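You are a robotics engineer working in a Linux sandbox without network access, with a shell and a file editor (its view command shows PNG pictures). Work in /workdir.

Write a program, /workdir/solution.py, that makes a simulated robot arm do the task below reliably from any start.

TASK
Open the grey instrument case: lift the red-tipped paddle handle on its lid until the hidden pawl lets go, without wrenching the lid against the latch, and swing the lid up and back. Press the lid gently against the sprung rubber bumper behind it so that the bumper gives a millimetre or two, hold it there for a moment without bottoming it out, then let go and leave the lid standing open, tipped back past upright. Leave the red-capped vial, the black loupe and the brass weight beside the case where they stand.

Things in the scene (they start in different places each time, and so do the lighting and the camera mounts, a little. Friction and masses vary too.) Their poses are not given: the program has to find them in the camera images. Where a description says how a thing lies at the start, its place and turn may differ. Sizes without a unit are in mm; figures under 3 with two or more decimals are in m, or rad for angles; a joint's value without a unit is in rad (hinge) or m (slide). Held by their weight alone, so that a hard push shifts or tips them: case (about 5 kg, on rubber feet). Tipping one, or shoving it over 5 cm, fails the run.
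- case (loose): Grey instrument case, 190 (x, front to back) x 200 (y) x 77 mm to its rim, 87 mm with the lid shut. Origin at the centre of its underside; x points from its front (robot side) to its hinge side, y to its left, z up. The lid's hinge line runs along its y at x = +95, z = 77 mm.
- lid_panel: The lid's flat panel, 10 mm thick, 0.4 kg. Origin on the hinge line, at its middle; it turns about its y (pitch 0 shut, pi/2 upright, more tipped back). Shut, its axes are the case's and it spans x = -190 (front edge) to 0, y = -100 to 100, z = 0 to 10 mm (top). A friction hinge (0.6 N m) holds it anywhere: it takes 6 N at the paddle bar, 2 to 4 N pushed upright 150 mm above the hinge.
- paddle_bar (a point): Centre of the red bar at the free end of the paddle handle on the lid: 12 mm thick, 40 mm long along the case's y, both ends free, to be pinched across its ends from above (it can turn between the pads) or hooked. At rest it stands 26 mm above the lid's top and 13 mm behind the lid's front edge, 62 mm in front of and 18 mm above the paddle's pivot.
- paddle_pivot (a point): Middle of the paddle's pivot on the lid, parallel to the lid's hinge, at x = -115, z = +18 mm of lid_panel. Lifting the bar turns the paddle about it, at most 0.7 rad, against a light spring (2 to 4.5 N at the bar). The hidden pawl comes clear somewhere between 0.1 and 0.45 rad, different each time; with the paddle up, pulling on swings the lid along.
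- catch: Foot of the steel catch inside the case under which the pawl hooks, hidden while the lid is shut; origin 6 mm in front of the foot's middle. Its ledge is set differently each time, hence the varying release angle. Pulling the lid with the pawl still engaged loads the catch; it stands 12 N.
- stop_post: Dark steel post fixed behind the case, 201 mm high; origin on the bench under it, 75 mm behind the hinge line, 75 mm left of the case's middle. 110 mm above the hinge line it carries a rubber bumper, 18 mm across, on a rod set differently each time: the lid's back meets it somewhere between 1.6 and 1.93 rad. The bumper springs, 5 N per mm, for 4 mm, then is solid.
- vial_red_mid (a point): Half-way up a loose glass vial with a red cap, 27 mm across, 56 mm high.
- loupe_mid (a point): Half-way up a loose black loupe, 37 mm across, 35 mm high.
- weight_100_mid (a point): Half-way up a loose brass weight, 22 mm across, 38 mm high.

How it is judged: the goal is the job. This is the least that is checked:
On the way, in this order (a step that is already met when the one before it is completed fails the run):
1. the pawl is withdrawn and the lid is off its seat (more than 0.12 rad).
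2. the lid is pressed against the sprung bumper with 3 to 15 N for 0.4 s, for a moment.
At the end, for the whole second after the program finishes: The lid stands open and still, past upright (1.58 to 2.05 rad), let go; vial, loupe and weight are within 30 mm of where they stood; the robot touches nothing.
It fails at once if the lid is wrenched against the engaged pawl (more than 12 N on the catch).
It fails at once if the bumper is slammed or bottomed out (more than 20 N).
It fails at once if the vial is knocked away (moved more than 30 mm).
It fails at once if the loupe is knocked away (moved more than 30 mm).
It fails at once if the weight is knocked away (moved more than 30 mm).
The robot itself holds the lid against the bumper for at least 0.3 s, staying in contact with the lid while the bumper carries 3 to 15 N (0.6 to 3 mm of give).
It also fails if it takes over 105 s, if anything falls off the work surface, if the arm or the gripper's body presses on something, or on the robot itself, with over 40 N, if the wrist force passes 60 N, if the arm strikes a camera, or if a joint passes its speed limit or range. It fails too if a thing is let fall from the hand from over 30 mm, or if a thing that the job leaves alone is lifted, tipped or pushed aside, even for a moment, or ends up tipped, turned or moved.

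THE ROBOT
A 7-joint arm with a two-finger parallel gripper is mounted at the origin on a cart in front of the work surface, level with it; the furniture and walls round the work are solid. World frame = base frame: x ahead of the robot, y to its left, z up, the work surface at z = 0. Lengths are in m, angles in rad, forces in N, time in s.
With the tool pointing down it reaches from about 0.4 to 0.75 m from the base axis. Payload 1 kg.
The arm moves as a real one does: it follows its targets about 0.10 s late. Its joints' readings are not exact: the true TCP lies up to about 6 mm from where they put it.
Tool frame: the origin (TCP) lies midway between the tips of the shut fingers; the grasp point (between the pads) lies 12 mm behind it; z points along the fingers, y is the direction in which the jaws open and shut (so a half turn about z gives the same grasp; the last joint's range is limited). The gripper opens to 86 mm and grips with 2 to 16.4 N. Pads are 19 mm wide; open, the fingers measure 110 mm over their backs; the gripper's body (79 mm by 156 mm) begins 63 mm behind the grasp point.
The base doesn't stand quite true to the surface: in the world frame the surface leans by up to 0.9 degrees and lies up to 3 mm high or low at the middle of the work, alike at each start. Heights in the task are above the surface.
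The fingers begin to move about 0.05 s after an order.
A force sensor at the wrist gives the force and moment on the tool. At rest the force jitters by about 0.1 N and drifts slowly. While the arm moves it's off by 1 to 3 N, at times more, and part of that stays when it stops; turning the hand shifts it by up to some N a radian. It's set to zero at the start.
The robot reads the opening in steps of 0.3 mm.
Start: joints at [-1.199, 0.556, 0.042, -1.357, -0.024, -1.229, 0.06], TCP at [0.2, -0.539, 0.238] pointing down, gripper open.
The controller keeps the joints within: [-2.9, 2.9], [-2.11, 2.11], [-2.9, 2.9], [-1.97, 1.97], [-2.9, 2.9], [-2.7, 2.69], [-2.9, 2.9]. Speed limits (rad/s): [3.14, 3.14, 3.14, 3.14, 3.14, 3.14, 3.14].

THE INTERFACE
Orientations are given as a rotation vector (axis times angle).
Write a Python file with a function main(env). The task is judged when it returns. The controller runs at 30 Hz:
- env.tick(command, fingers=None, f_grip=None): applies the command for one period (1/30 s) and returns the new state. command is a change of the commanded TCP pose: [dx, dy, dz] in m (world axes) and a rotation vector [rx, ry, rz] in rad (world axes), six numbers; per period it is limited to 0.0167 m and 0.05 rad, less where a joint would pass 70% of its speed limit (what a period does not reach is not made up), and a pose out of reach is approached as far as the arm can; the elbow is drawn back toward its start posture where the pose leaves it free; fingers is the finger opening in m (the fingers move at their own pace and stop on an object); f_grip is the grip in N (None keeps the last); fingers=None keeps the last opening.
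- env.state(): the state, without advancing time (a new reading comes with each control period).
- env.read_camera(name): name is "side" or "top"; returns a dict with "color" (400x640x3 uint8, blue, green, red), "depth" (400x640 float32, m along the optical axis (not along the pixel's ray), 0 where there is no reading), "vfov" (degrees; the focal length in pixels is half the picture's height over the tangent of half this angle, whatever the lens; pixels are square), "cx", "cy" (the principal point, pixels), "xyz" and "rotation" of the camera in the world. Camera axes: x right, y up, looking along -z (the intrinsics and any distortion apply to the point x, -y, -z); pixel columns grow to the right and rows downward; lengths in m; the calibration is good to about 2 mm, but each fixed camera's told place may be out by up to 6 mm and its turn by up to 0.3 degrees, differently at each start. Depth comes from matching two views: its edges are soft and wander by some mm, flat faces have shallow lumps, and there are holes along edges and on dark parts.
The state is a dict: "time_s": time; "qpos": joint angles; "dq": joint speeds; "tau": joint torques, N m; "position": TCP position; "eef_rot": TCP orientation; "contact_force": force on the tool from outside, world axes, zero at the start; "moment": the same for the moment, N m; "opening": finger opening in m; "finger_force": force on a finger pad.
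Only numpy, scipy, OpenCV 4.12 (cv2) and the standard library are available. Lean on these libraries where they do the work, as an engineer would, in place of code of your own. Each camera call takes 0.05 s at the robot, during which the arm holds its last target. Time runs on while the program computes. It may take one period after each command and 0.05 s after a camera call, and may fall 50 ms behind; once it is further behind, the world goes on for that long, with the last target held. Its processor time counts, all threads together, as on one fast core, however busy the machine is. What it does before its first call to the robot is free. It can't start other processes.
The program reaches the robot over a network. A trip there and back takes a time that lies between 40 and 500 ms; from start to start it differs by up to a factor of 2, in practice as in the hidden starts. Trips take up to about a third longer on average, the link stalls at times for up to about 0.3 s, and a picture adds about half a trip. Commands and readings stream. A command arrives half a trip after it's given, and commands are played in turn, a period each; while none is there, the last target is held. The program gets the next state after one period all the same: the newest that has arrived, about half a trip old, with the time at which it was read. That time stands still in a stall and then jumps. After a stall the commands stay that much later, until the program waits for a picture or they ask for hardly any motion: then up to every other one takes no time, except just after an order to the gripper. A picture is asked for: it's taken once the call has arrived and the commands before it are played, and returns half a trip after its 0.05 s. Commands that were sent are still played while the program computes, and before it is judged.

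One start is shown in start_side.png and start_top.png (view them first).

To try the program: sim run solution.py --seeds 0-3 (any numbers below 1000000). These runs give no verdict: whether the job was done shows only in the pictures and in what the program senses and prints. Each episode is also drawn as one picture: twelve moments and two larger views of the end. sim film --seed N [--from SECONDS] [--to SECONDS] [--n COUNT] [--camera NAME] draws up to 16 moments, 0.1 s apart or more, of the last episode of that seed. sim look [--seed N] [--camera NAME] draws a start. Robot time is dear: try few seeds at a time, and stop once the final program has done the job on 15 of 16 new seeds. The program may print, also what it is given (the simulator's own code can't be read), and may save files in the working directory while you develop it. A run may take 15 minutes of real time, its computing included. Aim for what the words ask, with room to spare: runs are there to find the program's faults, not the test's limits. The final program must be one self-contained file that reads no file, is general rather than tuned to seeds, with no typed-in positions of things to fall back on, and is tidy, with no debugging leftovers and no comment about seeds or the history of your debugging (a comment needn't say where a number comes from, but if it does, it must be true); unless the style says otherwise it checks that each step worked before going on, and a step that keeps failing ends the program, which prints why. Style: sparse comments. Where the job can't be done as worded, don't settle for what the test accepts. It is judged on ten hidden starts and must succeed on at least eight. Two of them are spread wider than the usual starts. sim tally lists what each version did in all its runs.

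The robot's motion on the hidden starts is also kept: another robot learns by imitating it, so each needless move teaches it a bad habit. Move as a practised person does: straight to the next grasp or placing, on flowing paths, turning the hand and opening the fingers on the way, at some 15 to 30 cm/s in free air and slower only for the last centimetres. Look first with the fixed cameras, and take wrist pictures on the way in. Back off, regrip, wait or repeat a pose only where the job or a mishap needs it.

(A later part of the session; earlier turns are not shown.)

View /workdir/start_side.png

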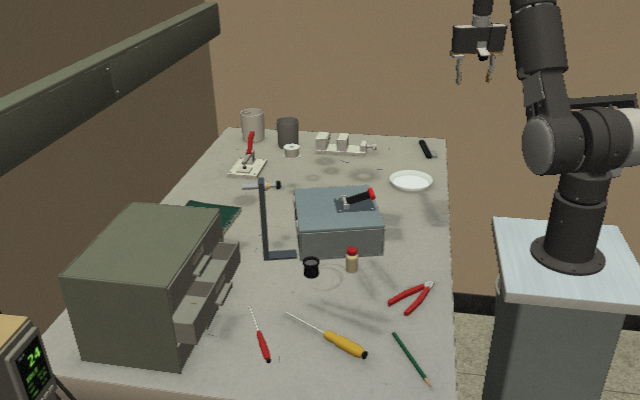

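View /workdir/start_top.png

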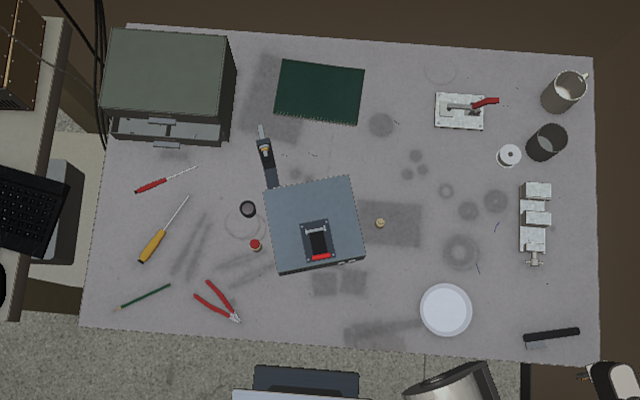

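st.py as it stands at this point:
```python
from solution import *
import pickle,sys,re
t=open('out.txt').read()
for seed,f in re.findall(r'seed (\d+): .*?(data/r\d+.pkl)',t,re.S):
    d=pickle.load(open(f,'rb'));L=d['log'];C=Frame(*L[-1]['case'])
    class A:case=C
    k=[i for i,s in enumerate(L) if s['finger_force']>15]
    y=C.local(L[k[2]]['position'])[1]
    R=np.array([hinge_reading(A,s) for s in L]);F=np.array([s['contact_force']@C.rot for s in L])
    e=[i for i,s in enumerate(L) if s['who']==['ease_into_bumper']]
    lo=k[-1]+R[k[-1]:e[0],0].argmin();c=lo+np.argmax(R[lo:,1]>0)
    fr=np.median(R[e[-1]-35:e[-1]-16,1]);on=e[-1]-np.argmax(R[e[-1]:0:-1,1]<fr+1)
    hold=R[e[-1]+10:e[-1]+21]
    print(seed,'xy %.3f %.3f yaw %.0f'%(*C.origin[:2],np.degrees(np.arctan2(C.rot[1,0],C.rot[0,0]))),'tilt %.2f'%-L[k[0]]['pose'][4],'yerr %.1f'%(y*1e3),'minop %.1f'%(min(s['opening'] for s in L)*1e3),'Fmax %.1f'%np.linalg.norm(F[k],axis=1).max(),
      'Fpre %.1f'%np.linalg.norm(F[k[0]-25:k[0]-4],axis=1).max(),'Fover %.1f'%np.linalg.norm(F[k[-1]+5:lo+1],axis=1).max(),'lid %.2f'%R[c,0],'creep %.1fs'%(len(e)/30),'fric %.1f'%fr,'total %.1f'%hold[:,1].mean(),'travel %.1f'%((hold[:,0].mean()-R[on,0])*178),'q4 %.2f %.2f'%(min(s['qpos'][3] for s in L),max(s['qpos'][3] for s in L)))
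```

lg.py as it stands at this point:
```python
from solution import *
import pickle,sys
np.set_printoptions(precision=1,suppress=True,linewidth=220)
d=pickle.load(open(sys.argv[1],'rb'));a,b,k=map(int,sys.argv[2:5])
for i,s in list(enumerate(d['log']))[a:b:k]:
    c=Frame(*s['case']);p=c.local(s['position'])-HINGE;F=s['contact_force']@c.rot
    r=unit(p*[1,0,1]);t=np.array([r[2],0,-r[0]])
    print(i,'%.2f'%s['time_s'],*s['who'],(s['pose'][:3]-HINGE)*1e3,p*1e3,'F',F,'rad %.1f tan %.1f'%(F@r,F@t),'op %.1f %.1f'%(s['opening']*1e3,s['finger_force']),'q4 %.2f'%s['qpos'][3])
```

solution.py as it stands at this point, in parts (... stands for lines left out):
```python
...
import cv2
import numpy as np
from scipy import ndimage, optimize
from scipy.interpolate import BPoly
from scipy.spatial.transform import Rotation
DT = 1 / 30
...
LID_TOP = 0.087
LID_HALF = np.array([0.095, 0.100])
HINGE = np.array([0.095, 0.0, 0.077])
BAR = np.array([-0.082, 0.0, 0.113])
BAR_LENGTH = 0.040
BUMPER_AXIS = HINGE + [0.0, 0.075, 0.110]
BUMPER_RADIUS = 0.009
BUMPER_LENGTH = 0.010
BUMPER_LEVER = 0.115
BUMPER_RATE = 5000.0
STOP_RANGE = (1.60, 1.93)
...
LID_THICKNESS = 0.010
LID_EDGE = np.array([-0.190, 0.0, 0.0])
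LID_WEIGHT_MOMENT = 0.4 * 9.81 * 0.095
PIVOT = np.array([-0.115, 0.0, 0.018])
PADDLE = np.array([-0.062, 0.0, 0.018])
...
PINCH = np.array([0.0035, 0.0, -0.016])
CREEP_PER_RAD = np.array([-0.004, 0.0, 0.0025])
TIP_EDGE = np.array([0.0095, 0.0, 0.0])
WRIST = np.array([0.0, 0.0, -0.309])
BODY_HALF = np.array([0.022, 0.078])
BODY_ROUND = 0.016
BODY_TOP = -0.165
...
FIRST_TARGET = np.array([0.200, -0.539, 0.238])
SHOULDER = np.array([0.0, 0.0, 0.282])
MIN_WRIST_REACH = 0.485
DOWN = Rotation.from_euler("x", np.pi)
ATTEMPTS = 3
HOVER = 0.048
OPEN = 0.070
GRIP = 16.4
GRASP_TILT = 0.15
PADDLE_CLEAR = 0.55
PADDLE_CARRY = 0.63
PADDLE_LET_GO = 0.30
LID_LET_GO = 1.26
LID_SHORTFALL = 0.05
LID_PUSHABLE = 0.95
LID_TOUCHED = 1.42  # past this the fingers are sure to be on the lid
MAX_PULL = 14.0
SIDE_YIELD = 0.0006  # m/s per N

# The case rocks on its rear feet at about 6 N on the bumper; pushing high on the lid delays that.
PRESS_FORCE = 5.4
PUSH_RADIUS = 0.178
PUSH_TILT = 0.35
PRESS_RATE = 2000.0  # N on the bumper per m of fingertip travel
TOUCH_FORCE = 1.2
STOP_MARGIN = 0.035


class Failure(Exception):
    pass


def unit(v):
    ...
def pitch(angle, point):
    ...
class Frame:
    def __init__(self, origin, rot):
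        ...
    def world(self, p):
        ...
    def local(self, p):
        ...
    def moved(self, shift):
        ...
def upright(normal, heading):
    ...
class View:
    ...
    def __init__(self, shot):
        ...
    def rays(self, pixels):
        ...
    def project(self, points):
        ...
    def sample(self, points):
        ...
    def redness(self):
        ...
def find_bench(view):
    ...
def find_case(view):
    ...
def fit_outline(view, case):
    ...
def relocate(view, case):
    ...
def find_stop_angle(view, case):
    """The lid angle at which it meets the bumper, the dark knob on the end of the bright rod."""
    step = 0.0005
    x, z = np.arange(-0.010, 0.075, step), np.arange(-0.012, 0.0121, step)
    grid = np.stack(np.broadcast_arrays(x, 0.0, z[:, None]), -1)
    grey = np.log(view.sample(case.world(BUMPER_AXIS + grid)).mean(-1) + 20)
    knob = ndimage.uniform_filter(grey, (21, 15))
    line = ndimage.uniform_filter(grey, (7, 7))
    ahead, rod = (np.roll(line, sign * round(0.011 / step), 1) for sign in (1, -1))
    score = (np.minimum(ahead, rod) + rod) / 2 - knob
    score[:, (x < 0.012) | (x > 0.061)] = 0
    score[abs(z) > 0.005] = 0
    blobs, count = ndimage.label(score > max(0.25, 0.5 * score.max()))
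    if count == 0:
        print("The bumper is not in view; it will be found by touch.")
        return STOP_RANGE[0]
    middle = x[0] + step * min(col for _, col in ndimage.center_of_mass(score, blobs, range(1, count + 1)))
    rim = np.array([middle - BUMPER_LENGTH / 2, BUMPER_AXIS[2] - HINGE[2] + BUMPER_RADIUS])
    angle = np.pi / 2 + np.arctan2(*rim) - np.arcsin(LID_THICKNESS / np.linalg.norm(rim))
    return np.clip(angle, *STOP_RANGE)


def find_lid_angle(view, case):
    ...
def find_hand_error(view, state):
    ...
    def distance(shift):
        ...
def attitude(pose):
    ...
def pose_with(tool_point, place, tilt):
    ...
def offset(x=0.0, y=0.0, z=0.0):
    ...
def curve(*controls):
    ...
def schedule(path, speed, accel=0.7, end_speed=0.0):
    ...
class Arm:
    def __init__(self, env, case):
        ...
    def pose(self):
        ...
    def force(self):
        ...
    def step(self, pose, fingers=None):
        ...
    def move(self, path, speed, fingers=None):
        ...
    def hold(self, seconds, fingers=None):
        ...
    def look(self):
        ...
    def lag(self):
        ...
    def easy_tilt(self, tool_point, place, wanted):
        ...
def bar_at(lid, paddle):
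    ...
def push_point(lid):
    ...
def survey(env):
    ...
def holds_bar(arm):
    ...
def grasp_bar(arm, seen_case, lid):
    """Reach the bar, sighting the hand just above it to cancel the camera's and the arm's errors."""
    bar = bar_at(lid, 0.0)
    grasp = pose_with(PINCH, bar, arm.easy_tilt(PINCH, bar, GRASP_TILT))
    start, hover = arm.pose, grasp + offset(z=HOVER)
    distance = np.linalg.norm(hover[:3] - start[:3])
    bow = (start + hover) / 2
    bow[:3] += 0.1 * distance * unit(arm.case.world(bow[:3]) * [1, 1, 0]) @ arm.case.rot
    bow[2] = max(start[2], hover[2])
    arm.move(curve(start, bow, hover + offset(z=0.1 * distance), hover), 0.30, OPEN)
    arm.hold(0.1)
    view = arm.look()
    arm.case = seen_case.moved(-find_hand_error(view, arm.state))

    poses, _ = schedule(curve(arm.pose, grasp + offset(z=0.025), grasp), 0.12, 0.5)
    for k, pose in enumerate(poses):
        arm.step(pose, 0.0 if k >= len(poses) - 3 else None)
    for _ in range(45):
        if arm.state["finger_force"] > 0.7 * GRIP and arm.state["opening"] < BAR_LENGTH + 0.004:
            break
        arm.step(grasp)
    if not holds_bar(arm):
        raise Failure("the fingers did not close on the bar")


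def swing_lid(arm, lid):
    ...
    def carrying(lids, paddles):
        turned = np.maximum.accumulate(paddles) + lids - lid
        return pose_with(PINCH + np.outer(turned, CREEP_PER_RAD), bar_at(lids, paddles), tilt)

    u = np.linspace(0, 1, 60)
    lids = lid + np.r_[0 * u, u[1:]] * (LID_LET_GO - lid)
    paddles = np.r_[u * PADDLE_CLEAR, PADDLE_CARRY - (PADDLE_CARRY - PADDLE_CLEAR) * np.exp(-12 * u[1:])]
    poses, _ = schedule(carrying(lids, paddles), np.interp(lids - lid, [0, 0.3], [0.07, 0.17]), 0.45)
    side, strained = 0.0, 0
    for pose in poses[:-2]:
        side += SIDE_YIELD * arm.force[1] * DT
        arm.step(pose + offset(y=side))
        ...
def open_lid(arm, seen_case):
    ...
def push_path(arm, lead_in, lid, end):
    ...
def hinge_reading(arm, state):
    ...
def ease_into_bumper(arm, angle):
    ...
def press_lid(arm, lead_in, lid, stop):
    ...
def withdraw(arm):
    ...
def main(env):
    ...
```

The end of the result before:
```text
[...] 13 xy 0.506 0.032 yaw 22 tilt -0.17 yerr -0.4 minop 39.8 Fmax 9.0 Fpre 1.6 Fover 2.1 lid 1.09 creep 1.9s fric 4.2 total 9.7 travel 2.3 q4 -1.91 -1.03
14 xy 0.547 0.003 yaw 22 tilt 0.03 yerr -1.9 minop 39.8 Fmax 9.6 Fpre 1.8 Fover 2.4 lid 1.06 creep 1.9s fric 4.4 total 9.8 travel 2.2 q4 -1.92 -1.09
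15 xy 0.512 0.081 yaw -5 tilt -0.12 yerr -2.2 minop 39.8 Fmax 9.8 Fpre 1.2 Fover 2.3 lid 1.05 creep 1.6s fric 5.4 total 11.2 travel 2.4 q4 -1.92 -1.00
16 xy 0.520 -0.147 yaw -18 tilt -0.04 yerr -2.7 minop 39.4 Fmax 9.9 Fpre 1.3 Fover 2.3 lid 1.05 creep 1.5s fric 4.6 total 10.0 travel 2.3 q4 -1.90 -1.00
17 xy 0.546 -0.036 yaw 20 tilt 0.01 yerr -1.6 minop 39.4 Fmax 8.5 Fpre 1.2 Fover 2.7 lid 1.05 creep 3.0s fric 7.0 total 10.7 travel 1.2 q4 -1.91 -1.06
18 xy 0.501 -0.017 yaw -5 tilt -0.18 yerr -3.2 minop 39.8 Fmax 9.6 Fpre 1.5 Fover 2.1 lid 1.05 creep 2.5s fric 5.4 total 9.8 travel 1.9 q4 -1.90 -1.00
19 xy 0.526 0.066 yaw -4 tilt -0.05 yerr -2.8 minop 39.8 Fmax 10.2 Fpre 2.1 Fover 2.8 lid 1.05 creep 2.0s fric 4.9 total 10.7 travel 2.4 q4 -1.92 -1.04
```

```bash
cd /workdir; sed -i 's/R\[lo:,1\]>0/R[lo:,1]>2.5/' st.py; python3 st.py | grep -o 'lid [0-9.]*' | xargs; python3 lg.py data/r224300949.pkl 255 400 3; python3 lg.py data/r224302032.pkl 285 400 3; sim film --seed 16 --from 3 --to 13.5 --n 16
```

```text
lid 1.30 lid 1.33 lid 1.24 lid 1.28 lid 1.28 lid 1.25 lid 1.27 lid 1.05
255 9.45 press_lid [-29.9  -0.  173.4] [-58.3  -2.2 168.1] F [-5.6 -0.   2.1] rad 3.8 tan -4.6 op 70.0 2.0 q4 -1.64
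258 9.55 press_lid [-21.   -0.  174.3] [-47.9  -2.2 170.6] F [-5.  -1.   1.4] rad 2.7 tan -4.4 op 70.0 1.9 q4 -1.61
261 9.65 press_lid [-12.   -0.  174.7] [-37.9  -2.1 172.5] F [-4.3 -1.6  0.6] rad 1.5 tan -4.0 op 70.0 1.8 q4 -1.58
264 9.75 press_lid [ -3.2  -0.  174.6] [-28.4  -2.1 173.7] F [-3.5 -1.3  0.2] rad 0.8 tan -3.4 op 70.0 1.8 q4 -1.56
267 9.85 press_lid [  3.2  -0.  174.3] [-19.1  -2.  174.5] F [-3.1 -2.6  0.4] rad 0.8 tan -3.1 op 70.0 1.7 q4 -1.53
270 9.95 press_lid [  6.4  -0.  174.1] [ -9.9  -1.9 174.7] F [-3.6 -3.3  0.2] rad 0.4 tan -3.6 op 70.0 1.7 q4 -1.50
273 10.05 press_lid [  8.   -0.  173.9] [ -1.5  -1.7 174.6] F [-3.1 -2.2  0. ] rad 0.1 tan -3.1 op 70.0 1.6 q4 -1.48
276 10.15 ease_into_bumper [  9.2   0.  173.8] [  4.   -1.1 174.3] F [-3.  -2.6 -0.1] rad -0.2 tan -3.0 op 70.0 1.5 q4 -1.47
279 10.25 ease_into_bumper [  9.8   0.  173.8] [  6.6  -0.5 174.1] F [-3.  -3.1 -0.1] rad -0.2 tan -3.0 op 70.0 1.5 q4 -1.46
282 10.35 ease_into_bumper [ 10.4   0.  173.7] [  7.7  -0.4 174.1] F [-3.6 -3.1  0. ] rad -0.2 tan -3.6 op 70.0 1.5 q4 -1.46
285 10.45 ease_into_bumper [ 11.    0.  173.6] [  8.8  -0.2 174. ] F [-3.2 -3.1 -0.6] rad -0.8 tan -3.1 op 70.0 1.5 q4 -1.45
288 10.55 ease_into_bumper [ 11.5   0.  173.6] [  9.5   0.  174. ] F [-3.2 -3.3 -0.4] rad -0.5 tan -3.1 op 70.0 1.5 q4 -1.45
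291 10.65 ease_into_bumper [ 12.1   0.  173.5] [ 10.1   0.  174. ] F [-3.3 -3.1 -0.6] rad -0.7 tan -3.2 op 70.0 1.5 q4 -1.45
294 10.75 ease_into_bumper [ 12.7   0.  173.4] [ 10.7   0.  173.9] F [-3.3 -2.9 -0.6] rad -0.8 tan -3.2 op 70.0 1.5 q4 -1.45
297 10.84 ease_into_bumper [ 13.3   0.  173.4] [ 11.3   0.  173.9] F [-3.2 -3.  -0.6] rad -0.8 tan -3.1 op 70.0 1.5 q4 -1.45
300 10.95 ease_into_bumper [ 13.9   0.  173.3] [ 11.9   0.  173.8] F [-3.4 -2.9 -0.7] rad -0.9 tan -3.4 op 70.0 1.5 q4 -1.44
303 11.05 ease_into_bumper [ 14.4   0.  173.2] [ 12.5   0.  173.7] F [-3.3 -2.9 -0.6] rad -0.9 tan -3.2 op 70.0 1.5 q4 -1.44
306 11.15 ease_into_bumper [ 15.    0.  173.1] [ 13.1   0.  173.7] F [-3.1 -2.8 -0.8] rad -1.0 tan -3.0 op 70.0 1.5 q4 -1.44
309 11.25 ease_into_bumper [ 15.6   0.  173. ] [ 13.7  -0.  173.6] F [-3.3 -2.8 -0.8] rad -1.1 tan -3.3 op 70.0 1.5 q4 -1.44
312 11.35 ease_into_bumper [ 16.2   0.  173. ] [ 14.2  -0.  173.5] F [-3.3 -2.9 -1. ] rad -1.2 tan -3.2 op 70.0 1.5 q4 -1.44
315 11.45 ease_into_bumper [ 16.8   0.  172.9] [ 14.9   0.  173.5] F [-3.4 -3.1 -0.9] rad -1.1 tan -3.3 op 70.0 1.5 q4 -1.44
318 11.55 ease_into_bumper [ 17.3   0.  172.8] [ 15.6   0.2 173.4] F [-3.3 -2.8 -0.9] rad -1.2 tan -3.2 op 70.0 1.5 q4 -1.43
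321 11.65 ease_into_bumper [ 17.9   0.  172.7] [ 16.2   0.1 173.4] F [-3.5 -3.  -0.7] rad -1.0 tan -3.4 op 70.0 1.5 q4 -1.43
324 11.75 ease_into_bumper [ 18.5   0.  172.6] [ 16.7   0.1 173.3] F [-3.3 -2.6 -0.9] rad -1.2 tan -3.2 op 70.0 1.5 q4 -1.43
327 11.85 ease_into_bumper [ 19.1   0.  172.5] [ 17.3   0.1 173.2] F [-3.1 -2.9 -0.9] rad -1.2 tan -3.0 op 70.0 1.5 q4 -1.43
330 11.95 ease_into_bumper [ 19.7   0.  172.4] [ 17.9   0.1 173.1] F [-3.1 -2.5 -0.9] rad -1.2 tan -3.0 op 70.0 1.5 q4 -1.43
333 12.05 ease_into_bumper [ 20.2   0.  172.3] [ 18.4   0.1 173. ] F [-3.3 -2.8 -0.5] rad -0.8 tan -3.3 op 70.0 1.6 q4 -1.43
336 12.15 ease_into_bumper [ 20.8   0.  172.2] [ 18.8   0.1 172.9] F [-3.8 -2.5 -0.4] rad -0.8 tan -3.7 op 70.0 1.8 q4 -1.42
339 12.25 ease_into_bumper [ 21.3   0.  172.2] [ 19.2   0.1 172.8] F [-4.2 -2.2 -0.1] rad -0.5 tan -4.2 op 70.0 2.0 q4 -1.42
342 12.35 ease_into_bumper [ 21.6   0.  172.1] [ 19.6   0.  172.7] F [-4.8 -2.3  0.5] rad -0.1 tan -4.8 op 70.0 2.3 q4 -1.42
345 12.45 ease_into_bumper [ 21.8   0.  172.1] [ 20.1   0.  172.6] F [-5.4 -1.9  0.7] rad 0.0 tan -5.4 op 70.0 2.7 q4 -1.42
348 12.55 ease_into_bumper [ 21.9   0.  172.1] [ 20.3   0.  172.6] F [-5.9 -1.5  1. ] rad 0.3 tan -6.0 op 70.0 2.8 q4 -1.42
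351 12.65 ease_into_bumper [ 21.9   0.  172. ] [ 20.5  -0.  172.5] F [-6.  -1.6  1.3] rad 0.6 tan -6.2 op 70.0 2.9 q4 -1.42
354 12.75 ease_into_bumper [ 22.   0. 172.] [ 20.6   0.  172.5] F [-6.  -1.5  1.4] rad 0.7 tan -6.1 op 70.0 3.0 q4 -1.42
357 12.85 ease_into_bumper [ 22.1   0.  172. ] [ 20.6  -0.  172.5] F [-6.1 -1.5  1.4] rad 0.7 tan -6.2 op 70.0 3.0 q4 -1.42
360 12.95 ease_into_bumper [ 22.1   0.  172. ] [ 20.6  -0.  172.5] F [-6.1 -1.4  1.4] rad 0.7 tan -6.3 op 70.0 3.1 q4 -1.42
363 13.05 ease_into_bumper [ 22.1   0.  172. ] [ 20.7  -0.  172.5] F [-6.2 -1.4  1.4] rad 0.7 tan -6.3 op 70.0 3.1 q4 -1.42
366 13.15 press_lid [ 22.1  -0.  172. ] [ 20.7  -0.  172.5] F [-6.3 -1.4  1.5] rad 0.7 tan -6.4 op 70.0 3.1 q4 -1.42
369 13.25 press_lid [ 22.1  -0.  172. ] [ 20.7   0.  172.5] F [-6.4 -1.4  1.5] rad 0.7 tan -6.6 op 70.0 3.1 q4 -1.42
372 13.35 press_lid [ 22.1  -0.  172. ] [ 20.8  -0.  172.5] F [-6.5 -1.4  1.5] rad 0.7 tan -6.6 op 70.0 3.2 q4 -1.42
375 13.45 press_lid [ 22.1  -0.  172. ] [ 20.8  -0.  172.5] F [-6.3 -1.5  1.6] rad 0.8 tan -6.4 op 70.0 3.2 q4 -1.42
378 13.55 press_lid [ 22.1  -0.  172. ] [ 20.8  -0.  172.5] F [-6.4 -1.4  1.5] rad 0.7 tan -6.5 op 70.0 3.2 q4 -1.42
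381 13.65 press_lid [ 22.1  -0.  172. ] [ 20.8  -0.  172.5] F [-6.4 -1.5  1.5] rad 0.7 tan -6.5 op 70.0 3.2 q4 -1.42
384 13.75 press_lid [ 22.1  -0.  172. ] [ 20.8   0.  172.5] F [-6.4 -1.5  1.4] rad 0.7 tan -6.5 op 70.0 3.2 q4 -1.42
387 13.85 move [ 21.7  -0.  172. ] [ 20.8  -0.  172.5] F [-6.4 -1.4  1.4] rad 0.6 tan -6.5 op 70.0 3.2 q4 -1.42
390 13.95 move [ 17.9  -0.  172.4] [ 20.8   0.  172.5] F [-6.4 -1.4  1.4] rad 0.6 tan -6.5 op 70.0 3.2 q4 -1.42
393 14.05 move [  8.2  -0.  175.5] [ 20.8   0.  172.5] F [-6.4 -1.5  1.5] rad 0.7 tan -6.5 op 70.0 3.2 q4 -1.42
396 14.15 move [ -3.7  -0.  183.1] [ 20.8   0.  172.5] F [-6.3 -1.5  1.5] rad 0.7 tan -6.5 op 70.0 3.2 q4 -1.42
399 14.25 move [-13.7  -0.  193.6] [ 19.7   0.7 172.5] F [-0.6 -2.4 -0.1] rad -0.2 tan -0.6 op 70.0 0.4 q4 -1.43
285 10.77 ease_into_bumper [ 20.5   0.  172.3] [ 17.6  -1.5 172.4] F [-2.8  1.8 -1.4] rad -1.7 tan -2.6 op 70.0 1.4 q4 -1.58
288 10.87 ease_into_bumper [ 21.1   0.  172.2] [ 18.6  -1.5 172.3] F [-2.6  1.7 -1.7] rad -1.9 tan -2.4 op 70.0 1.4 q4 -1.58
291 10.97 ease_into_bumper [ 21.7   0.  172.1] [ 19.3  -1.5 172.2] F [-2.8  1.4 -2. ] rad -2.3 tan -2.5 op 70.0 1.4 q4 -1.58
294 11.07 ease_into_bumper [ 22.3   0.  172. ] [ 20.1  -1.5 172.2] F [-2.8  1.1 -2.3] rad -2.6 tan -2.5 op 70.0 1.4 q4 -1.57
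297 11.17 ease_into_bumper [ 22.8   0.  171.9] [ 20.9  -1.4 172.2] F [-2.8  0.5 -2.3] rad -2.6 tan -2.5 op 70.0 1.4 q4 -1.57
300 11.27 ease_into_bumper [ 23.4   0.  171.8] [ 21.7  -1.4 172.1] F [-2.9  0.2 -2.2] rad -2.5 tan -2.6 op 70.0 1.4 q4 -1.57
303 11.37 ease_into_bumper [ 24.    0.  171.7] [ 22.4  -1.3 172.1] F [-3.2 -0.4 -2.3] rad -2.6 tan -2.9 op 70.0 1.4 q4 -1.57
306 11.47 ease_into_bumper [ 24.6   0.  171.6] [ 23.2  -1.3 172.2] F [-3.1 -0.3 -2.4] rad -2.8 tan -2.7 op 70.0 1.4 q4 -1.57
309 11.57 ease_into_bumper [ 25.1   0.  171.5] [ 23.8  -1.2 172.3] F [-2.9 -0.4 -2.3] rad -2.7 tan -2.5 op 70.0 1.4 q4 -1.56
312 11.67 ease_into_bumper [ 25.7   0.  171.3] [ 24.2  -1.2 172.2] F [-3.1 -0.9 -2.1] rad -2.5 tan -2.8 op 70.0 1.4 q4 -1.56
315 11.77 ease_into_bumper [ 26.3   0.  171.2] [ 24.7  -1.1 172.1] F [-2.9 -1.1 -2.1] rad -2.5 tan -2.6 op 70.0 1.4 q4 -1.56
318 11.87 ease_into_bumper [ 26.9   0.  171.1] [ 25.2  -1.1 172. ] F [-3.3 -1.3 -2.1] rad -2.6 tan -2.9 op 70.0 1.4 q4 -1.56
321 11.97 ease_into_bumper [ 27.4   0.  171. ] [ 25.8  -1.  172. ] F [-3.2 -1.6 -1.9] rad -2.4 tan -2.9 op 70.0 1.4 q4 -1.56
324 12.07 ease_into_bumper [ 28.    0.  170.9] [ 26.2  -1.  171.9] F [-3.4 -1.9 -1.7] rad -2.2 tan -3.1 op 70.0 1.6 q4 -1.55
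327 12.17 ease_into_bumper [ 28.6   0.  170.7] [ 26.6  -0.9 171.8] F [-3.9 -1.9 -1.4] rad -2.0 tan -3.6 op 70.0 1.9 q4 -1.55
330 12.27 ease_into_bumper [ 29.    0.  170.7] [ 27.1  -0.9 171.7] F [-4.6 -2.2 -0.7] rad -1.4 tan -4.4 op 70.0 2.2 q4 -1.55
333 12.37 ease_into_bumper [ 29.1   0.  170.6] [ 27.5  -0.9 171.5] F [-5.1 -2.2 -0.5] rad -1.3 tan -5.0 op 70.0 2.5 q4 -1.55
336 12.47 ease_into_bumper [ 29.2   0.  170.6] [ 27.9  -0.9 171.4] F [-5.5 -1.8  0.2] rad -0.7 tan -5.5 op 70.0 2.7 q4 -1.55
339 12.57 ease_into_bumper [ 29.3   0.  170.6] [ 28.2  -0.9 171.3] F [-5.5 -1.9  0.4] rad -0.5 tan -5.5 op 70.0 2.9 q4 -1.55
342 12.67 ease_into_bumper [ 29.4   0.  170.6] [ 28.3  -0.9 171.3] F [-5.7 -1.8  0.4] rad -0.5 tan -5.7 op 70.0 2.9 q4 -1.55
345 12.77 ease_into_bumper [ 29.4   0.  170.6] [ 28.3  -0.9 171.3] F [-5.9 -1.9  0.3] rad -0.7 tan -5.9 op 70.0 3.0 q4 -1.55
348 12.87 ease_into_bumper [ 29.5   0.  170.6] [ 28.4  -0.9 171.3] F [-5.7 -1.9  0.6] rad -0.4 tan -5.8 op 70.0 3.0 q4 -1.55
351 12.97 ease_into_bumper [ 29.5   0.  170.5] [ 28.5  -0.9 171.3] F [-5.9 -1.9  0.7] rad -0.3 tan -5.9 op 70.0 3.0 q4 -1.54
354 13.07 press_lid [ 29.5   0.  170.5] [ 28.5  -0.9 171.3] F [-5.8 -1.9  0.5] rad -0.4 tan -5.8 op 70.0 3.0 q4 -1.54
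357 13.17 press_lid [ 29.5   0.  170.5] [ 28.5  -0.9 171.3] F [-5.8 -2.   0.6] rad -0.4 tan -5.9 op 70.0 3.0 q4 -1.54
360 13.27 press_lid [ 29.5   0.  170.5] [ 28.6  -0.9 171.3] F [-5.8 -1.8  0.6] rad -0.3 tan -5.9 op 70.0 3.1 q4 -1.54
363 13.37 press_lid [ 29.5   0.  170.5] [ 28.6  -0.9 171.3] F [-5.9 -1.9  0.6] rad -0.4 tan -5.9 op 70.0 3.0 q4 -1.54
366 13.47 press_lid [ 29.5   0.  170.5] [ 28.6  -0.9 171.3] F [-6.  -1.7  0.6] rad -0.4 tan -6.0 op 70.0 3.0 q4 -1.54
369 13.57 press_lid [ 29.5   0.  170.5] [ 28.6  -0.9 171.2] F [-5.8 -1.9  0.6] rad -0.4 tan -5.8 op 70.0 3.0 q4 -1.54
372 13.67 press_lid [ 29.5   0.  170.5] [ 28.6  -0.9 171.3] F [-6.  -2.   0.7] rad -0.3 tan -6.0 op 70.0 3.0 q4 -1.54
375 13.77 move [ 28.4   0.  170.6] [ 28.6  -0.9 171.3] F [-5.9 -1.9  0.7] rad -0.3 tan -5.9 op 70.0 3.0 q4 -1.54
378 13.87 move [ 22.6   0.  171.5] [ 28.6  -0.9 171.2] F [-5.9 -2.   0.6] rad -0.4 tan -5.9 op 70.0 3.0 q4 -1.54
381 13.97 move [ 11.6   0.  176. ] [ 28.6  -0.9 171.3] F [-5.8 -2.1  0.5] rad -0.5 tan -5.8 op 70.0 2.9 q4 -1.54
384 14.07 move [ -0.   0. 185.] [ 28.5  -0.9 171.3] F [-5.1 -2.2  0.5] rad -0.3 tan -5.2 op 70.0 2.7 q4 -1.54
387 14.17 move [ -8.9   0.  195.5] [ 26.7   0.3 172.2] F [ 1.6 -1.6 -0.8] rad -0.5 tan 1.7 op 70.0 0.0 q4 -1.56
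390 14.27 move [-13.9   0.  202.9] [ 14.4   3.4 178. ] F [-0.  -0.1 -0.7] rad -0.7 tan 0.0 op 70.0 0.0 q4 -1.58
393 14.37 move [-15.4   0.  205.3] [  1.5   1.1 188.5] F [-0.9 -1.   0.4] rad 0.4 tan -0.9 op 70.0 0.0 q4 -1.60
picture: /workdir/pics/part_0_16.png
```

View /workdir/pics/part_0_16.png

```bash
cd /workdir; python3 lg.py data/r224302306.pkl 170 260 2
```

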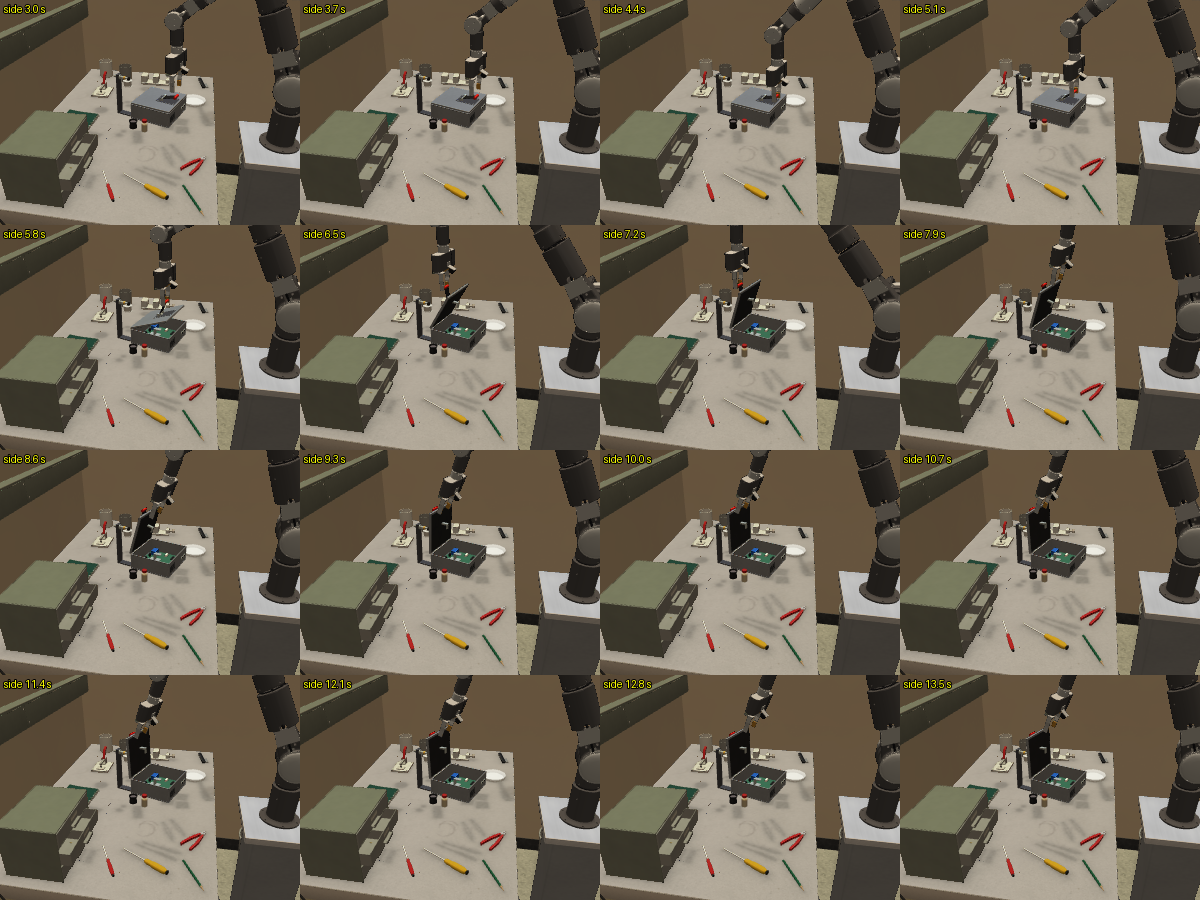

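```text
170 6.57 swing_lid [-83.8  -4.1 133.4] [-124.7   -2.8  107.4] F [-4.8 -1.1 -5.6] rad -0.0 tan -7.4 op 39.8 16.4 q4 -1.63
172 6.63 swing_lid [-73.8  -4.2 138.7] [-116.3   -2.7  116.3] F [-3.8 -2.6 -5.4] rad -1.1 tan -6.5 op 39.8 16.4 q4 -1.59
174 6.70 swing_lid [-63.5  -4.3 143.5] [-107.8   -2.7  123.3] F [-3.7 -2.1 -6.3] rad -2.3 tan -6.9 op 39.8 16.4 q4 -1.56
176 6.77 swing_lid [-52.9  -4.4 147.5] [-98.9  -2.7 129.6] F [-4.2 -2.3 -5.1] rad -1.5 tan -6.4 op 39.8 16.4 q4 -1.52
178 6.83 swing_lid [-42.1  -4.5 150.9] [-89.4  -2.7 135.6] F [-5.1 -2.3 -4.8] rad -1.2 tan -6.9 op 39.8 16.4 q4 -1.48
180 6.89 swing_lid [-31.1  -4.5 153.5] [-80.7  -2.7 140.3] F [-5.9 -2.3 -4.3] rad -0.7 tan -7.3 op 39.8 16.4 q4 -1.44
182 6.97 swing_lid [-20.   -4.6 155.5] [-69.1  -2.7 145.7] F [-4.5 -2.5 -3.2] rad -0.9 tan -5.5 op 39.8 16.4 q4 -1.40
184 7.03 swing_lid [ -9.1  -4.7 156.8] [-58.4  -2.7 149.8] F [-5.3 -2.4 -2.6] rad -0.5 tan -5.9 op 39.8 16.4 q4 -1.35
186 7.10 swing_lid [  0.8  -4.8 157.3] [-47.4  -2.7 153.2] F [-6.2 -1.6 -1.1] rad 0.7 tan -6.2 op 39.8 16.4 q4 -1.31
188 7.16 swing_lid [  8.8  -4.9 157.4] [-37.5  -2.7 155.6] F [-6.1 -1.8 -0.5] rad 0.9 tan -6.1 op 39.8 16.4 q4 -1.27
190 7.23 swing_lid [ 14.8  -5.  157.2] [-24.7  -2.7 157.9] F [-5.4 -3.1 -1.4] rad -0.5 tan -5.6 op 39.8 16.4 q4 -1.22
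192 7.30 swing_lid [ 18.6  -5.1 157. ] [-13.7  -2.7 159.2] F [-5.6 -2.5 -1.1] rad -0.6 tan -5.7 op 39.8 16.4 q4 -1.17
194 7.37 swing_lid [ 20.8  -5.2 156.9] [ -3.9  -2.7 159.7] F [-5.1 -1.9  0.6] rad 0.7 tan -5.1 op 39.8 16.4 q4 -1.13
196 7.43 swing_lid [ 21.8  -5.3 156.8] [  4.1  -2.7 159.8] F [-5.  -2.2  1.9] rad 1.8 tan -5.1 op 39.8 16.4 q4 -1.10
198 7.50 press_lid [ 21.7  -5.3 157. ] [  9.9  -2.7 159.6] F [-4.3 -2.2  2. ] rad 1.7 tan -4.4 op 39.8 16.4 q4 -1.07
200 7.57 press_lid [ 20.   -5.3 158. ] [ 14.2  -2.7 159.4] F [-4.8 -2.   1.1] rad 0.7 tan -4.9 op 39.8 16.4 q4 -1.06
202 7.63 press_lid [ 16.6  -5.3 160. ] [ 17.4  -2.8 159.2] F [-4.1 -1.6  1.7] rad 1.3 tan -4.3 op 39.8 16.4 q4 -1.05
204 7.70 press_lid [ 12.   -5.3 162.3] [ 19.2  -2.8 159. ] F [-4.3 -1.   2.7] rad 2.1 tan -4.6 op 39.8 16.4 q4 -1.04
206 7.77 press_lid [  7.1  -5.3 164.3] [ 19.3  -2.9 159.1] F [-4.6 -0.9  2. ] rad 1.4 tan -4.8 op 39.8 16.4 q4 -1.04
208 7.83 press_lid [  2.7  -5.2 167.6] [ 19.4  -2.9 159.1] F [-3.4 -1.1  4.5] rad 4.1 tan -3.9 op 39.8 16.4 q4 -1.04
210 7.90 press_lid [ -1.5  -5.2 173.5] [ 18.   -3.  159.8] F [-2.2 -0.2  3.7] rad 3.4 tan -2.6 op 39.8 16.4 q4 -1.06
212 7.97 press_lid [ -6.9  -5.  182. ] [ 14.   -2.9 161.8] F [-0.8 -0.4  1.3] rad 1.3 tan -0.9 op 39.8 16.4 q4 -1.07
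214 8.03 press_lid [-15.   -4.7 190.8] [  8.3  -3.4 163.9] F [-1.1  1.4  0.5] rad 0.4 tan -1.2 op 41.1 0.1 q4 -1.09
216 8.10 press_lid [-25.1  -4.3 197.9] [  3.5  -5.6 167.6] F [ 0.7 -0.4 -0.3] rad -0.3 tan 0.7 op 49.6 0.0 q4 -1.11
218 8.17 press_lid [-36.5  -3.8 202.5] [ -1.3  -7.  174.3] F [ 0.7 -0.6 -0.3] rad -0.3 tan 0.7 op 60.9 0.0 q4 -1.12
220 8.23 press_lid [-48.5  -3.3 204.6] [ -6.9  -6.9 182.9] F [ 0.8 -0.3 -0.7] rad -0.7 tan 0.8 op 67.7 0.0 q4 -1.15
222 8.30 press_lid [-60.6  -2.7 204.3] [-15.   -6.  191.7] F [0.2 0.2 1.3] rad 1.3 tan 0.3 op 69.4 0.0 q4 -1.19
224 8.37 press_lid [-72.4  -2.2 201.5] [-25.1  -5.2 199.3] F [-0.5 -0.3  0.5] rad 0.6 tan -0.5 op 69.7 0.0 q4 -1.24
226 8.43 press_lid [-83.5  -1.6 196.5] [-36.5  -4.5 204.4] F [0.1 0.9 0.2] rad 0.2 tan 0.2 op 70.0 0.0 q4 -1.31
228 8.50 press_lid [-93.2  -1.1 189. ] [-48.7  -3.7 206.8] F [0.8 0.1 0.1] rad -0.1 tan 0.8 op 70.0 0.0 q4 -1.38
230 8.57 press_lid [-100.8   -0.7  179.3] [-60.8  -2.9 206.6] F [0.7 0.2 0.9] rad 0.7 tan 0.9 op 70.0 0.0 q4 -1.46
232 8.62 press_lid [-105.2   -0.3  168.1] [-71.3  -1.9 204.3] F [-0.4  0.7  0.7] rad 0.8 tan -0.1 op 70.0 0.0 q4 -1.52
234 8.70 press_lid [-104.8   -0.1  157.9] [-84.   -0.3 198.5] F [-1.2 -0.5  0.5] rad 1.0 tan -0.9 op 70.0 0.0 q4 -1.60
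236 8.77 press_lid [-100.4   -0.   153. ] [-93.3   0.2 191. ] F [-0.4 -0.5  1.2] rad 1.2 tan 0.2 op 70.0 0.0 q4 -1.67
238 8.83 press_lid [-94.7  -0.  153.4] [-100.5    0.5  181.3] F [-1.  -0.7  0.4] rad 0.8 tan -0.7 op 70.0 0.0 q4 -1.73
240 8.90 press_lid [-89.3  -0.  156.1] [-104.6    0.8  170.4] F [-0.9  0.3 -0.4] rad 0.1 tan -1.0 op 70.0 0.0 q4 -1.78
242 8.97 press_lid [-83.9  -0.  158.7] [-105.     0.8  162.9] F [-2.2 -0.3 -1.7] rad -0.3 tan -2.7 op 70.0 0.0 q4 -1.80
244 9.03 press_lid [-78.4  -0.  161.1] [-99.6   0.8 161.1] F [-0.3 -0.2  0.2] rad 0.4 tan -0.2 op 70.0 0.0 q4 -1.80
246 9.10 press_lid [-72.8  -0.  163.3] [-96.8   0.3 158.5] F [-1.4 -1.1 -1.4] rad -0.5 tan -1.9 op 70.0 0.0 q4 -1.80
248 9.17 press_lid [-67.2  -0.  165.3] [-90.2   2.  159.4] F [-0.6  1.4 -0.4] rad -0.0 tan -0.7 op 70.0 0.0 q4 -1.78
250 9.22 press_lid [-61.5  -0.  167.2] [-84.1   1.7 161.9] F [-0.3  0.3  0.6] rad 0.6 tan -0.0 op 70.0 0.0 q4 -1.77
252 9.30 press_lid [-55.7  -0.  168.8] [-77.6   0.2 163.8] F [-0.7  0.1 -0.7] rad -0.4 tan -0.9 op 70.0 0.0 q4 -1.75
254 9.37 press_lid [-49.9  -0.  170.2] [-72.   -0.7 165.3] F [ 0.2  0.6 -0.3] rad -0.4 tan 0.1 op 70.0 0.0 q4 -1.73
256 9.43 press_lid [-44.1  -0.  171.5] [-66.1  -2.  167. ] F [ 0.5  0.4 -0.8] rad -0.9 tan 0.2 op 70.0 0.0 q4 -1.71
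258 9.50 press_lid [-38.2  -0.  172.6] [-62.   -2.6 168. ] F [-5.4  1.2  3.1] rad 4.8 tan -4.0 op 70.0 2.0 q4 -1.70
```

```bash
cd /workdir; python3 - <<'E'
s=open('solution.py').read()
def rep(a,b):
    global s
    assert a in s,a
    s=s.replace(a,b)
rep("STOP_MARGIN = 0.035","STOP_MARGIN = 0.028")
rep('''        if arm.state["finger_force"] > 0.7 * GRIP and arm.state["opening"] < BAR_LENGTH + 0.004:
''','''        gripping = holds_bar(arm) and arm.state["finger_force"] > 0.7 * GRIP
        if gripping or arm.state["opening"] < BAR_LENGTH / 2:
''')
rep('''    view = arm.look()
    arm.case = seen_case.moved(-find_hand_error(view, arm.state))''','''    view = arm.look()
    arm.case = seen_case.moved(-find_hand_error(view, arm.state))''')
open('solution.py','w').write(s)
rec=open('rec.py').read()
def var(name,a,b):
    assert a in s
    open(name,'w').write("ONCE=[1]\n"+s.replace(a,b)+rec)
var('f1.py',"    poses, _ = schedule(curve(arm.pose, grasp","    if ONCE: ONCE.pop();grasp=grasp+offset(x=-.028)\n    poses, _ = schedule(curve(arm.pose, grasp")
for n,x in(('f2.py',-.105),('f3.py',-.005)):
    var(n,"        arm.step(pose + offset(y=side))",f"        if ONCE and pose[0]-HINGE[0]>{x}: ONCE.pop();arm.step(pose+offset(y=side),.05)\n        arm.step(pose + offset(y=side))")
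var('f4.py',"    if count == 0:","    if True:")
E
for i in 1 2 3 4; do sim run f$i.py --seeds 2$i; done
```

```text
seed 21: ran (19.68 s, 0.18 s of it while the program computed)
  peaks (forces smoothed over 0.04 s; joint_speed as a share of its limit): {'wrist_N': 8.09, 'joint_speed': 0.38}
  printed:
    Letting go: the fingers did not close on the bar.
    Bumper seen at 1.872 rad; lid held at 1.884 rad with 5.4 N, 1.1 mm of give.
    The lid stands open at about 1.87 rad.
    data/r224356124.pkl
seed 21 drawn, picture: /workdir/pics/film_29_21.png
1 run
seed 22: ran (21.88 s, 0.12 s of it while the program computed)
  peaks (forces smoothed over 0.04 s; joint_speed as a share of its limit): {'wrist_N': 9.93, 'joint_speed': 0.43}
  printed:
    Letting go: the bar slipped from the fingers.
    Bumper seen at 1.871 rad; lid held at 1.889 rad with 5.3 N, 1.1 mm of give.
    The lid stands open at about 1.88 rad.
    data/r224379990.pkl
seed 22 drawn, picture: /workdir/pics/film_30_22.png
1 run
seed 23: ran (16.27 s, 0.12 s of it while the program computed)
  peaks (forces smoothed over 0.04 s; joint_speed as a share of its limit): {'wrist_N': 9.72, 'joint_speed': 0.36}
  printed:
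    Letting go: the bar slipped from the fingers.
    Bumper seen at 1.836 rad; lid held at 1.862 rad with 5.8 N, 1.2 mm of give.
    The lid stands open at about 1.83 rad.
    data/r224399723.pkl
seed 23 drawn, picture: /workdir/pics/film_31_23.png
1 run
seed 24: ran (21.21 s, 0.13 s of it while the program computed)
  peaks (forces smoothed over 0.04 s; joint_speed as a share of its limit): {'wrist_N': 8.27, 'joint_speed': 0.36}
  printed:
    The bumper is not in view; it will be found by touch.
    Bumper seen at 1.600 rad; lid held at 1.781 rad with 5.3 N, 1.1 mm of give.
    The lid stands open at about 1.77 rad.
    data/r224424982.pkl
seed 24 drawn, picture: /workdir/pics/film_32_24.png
1 run
```

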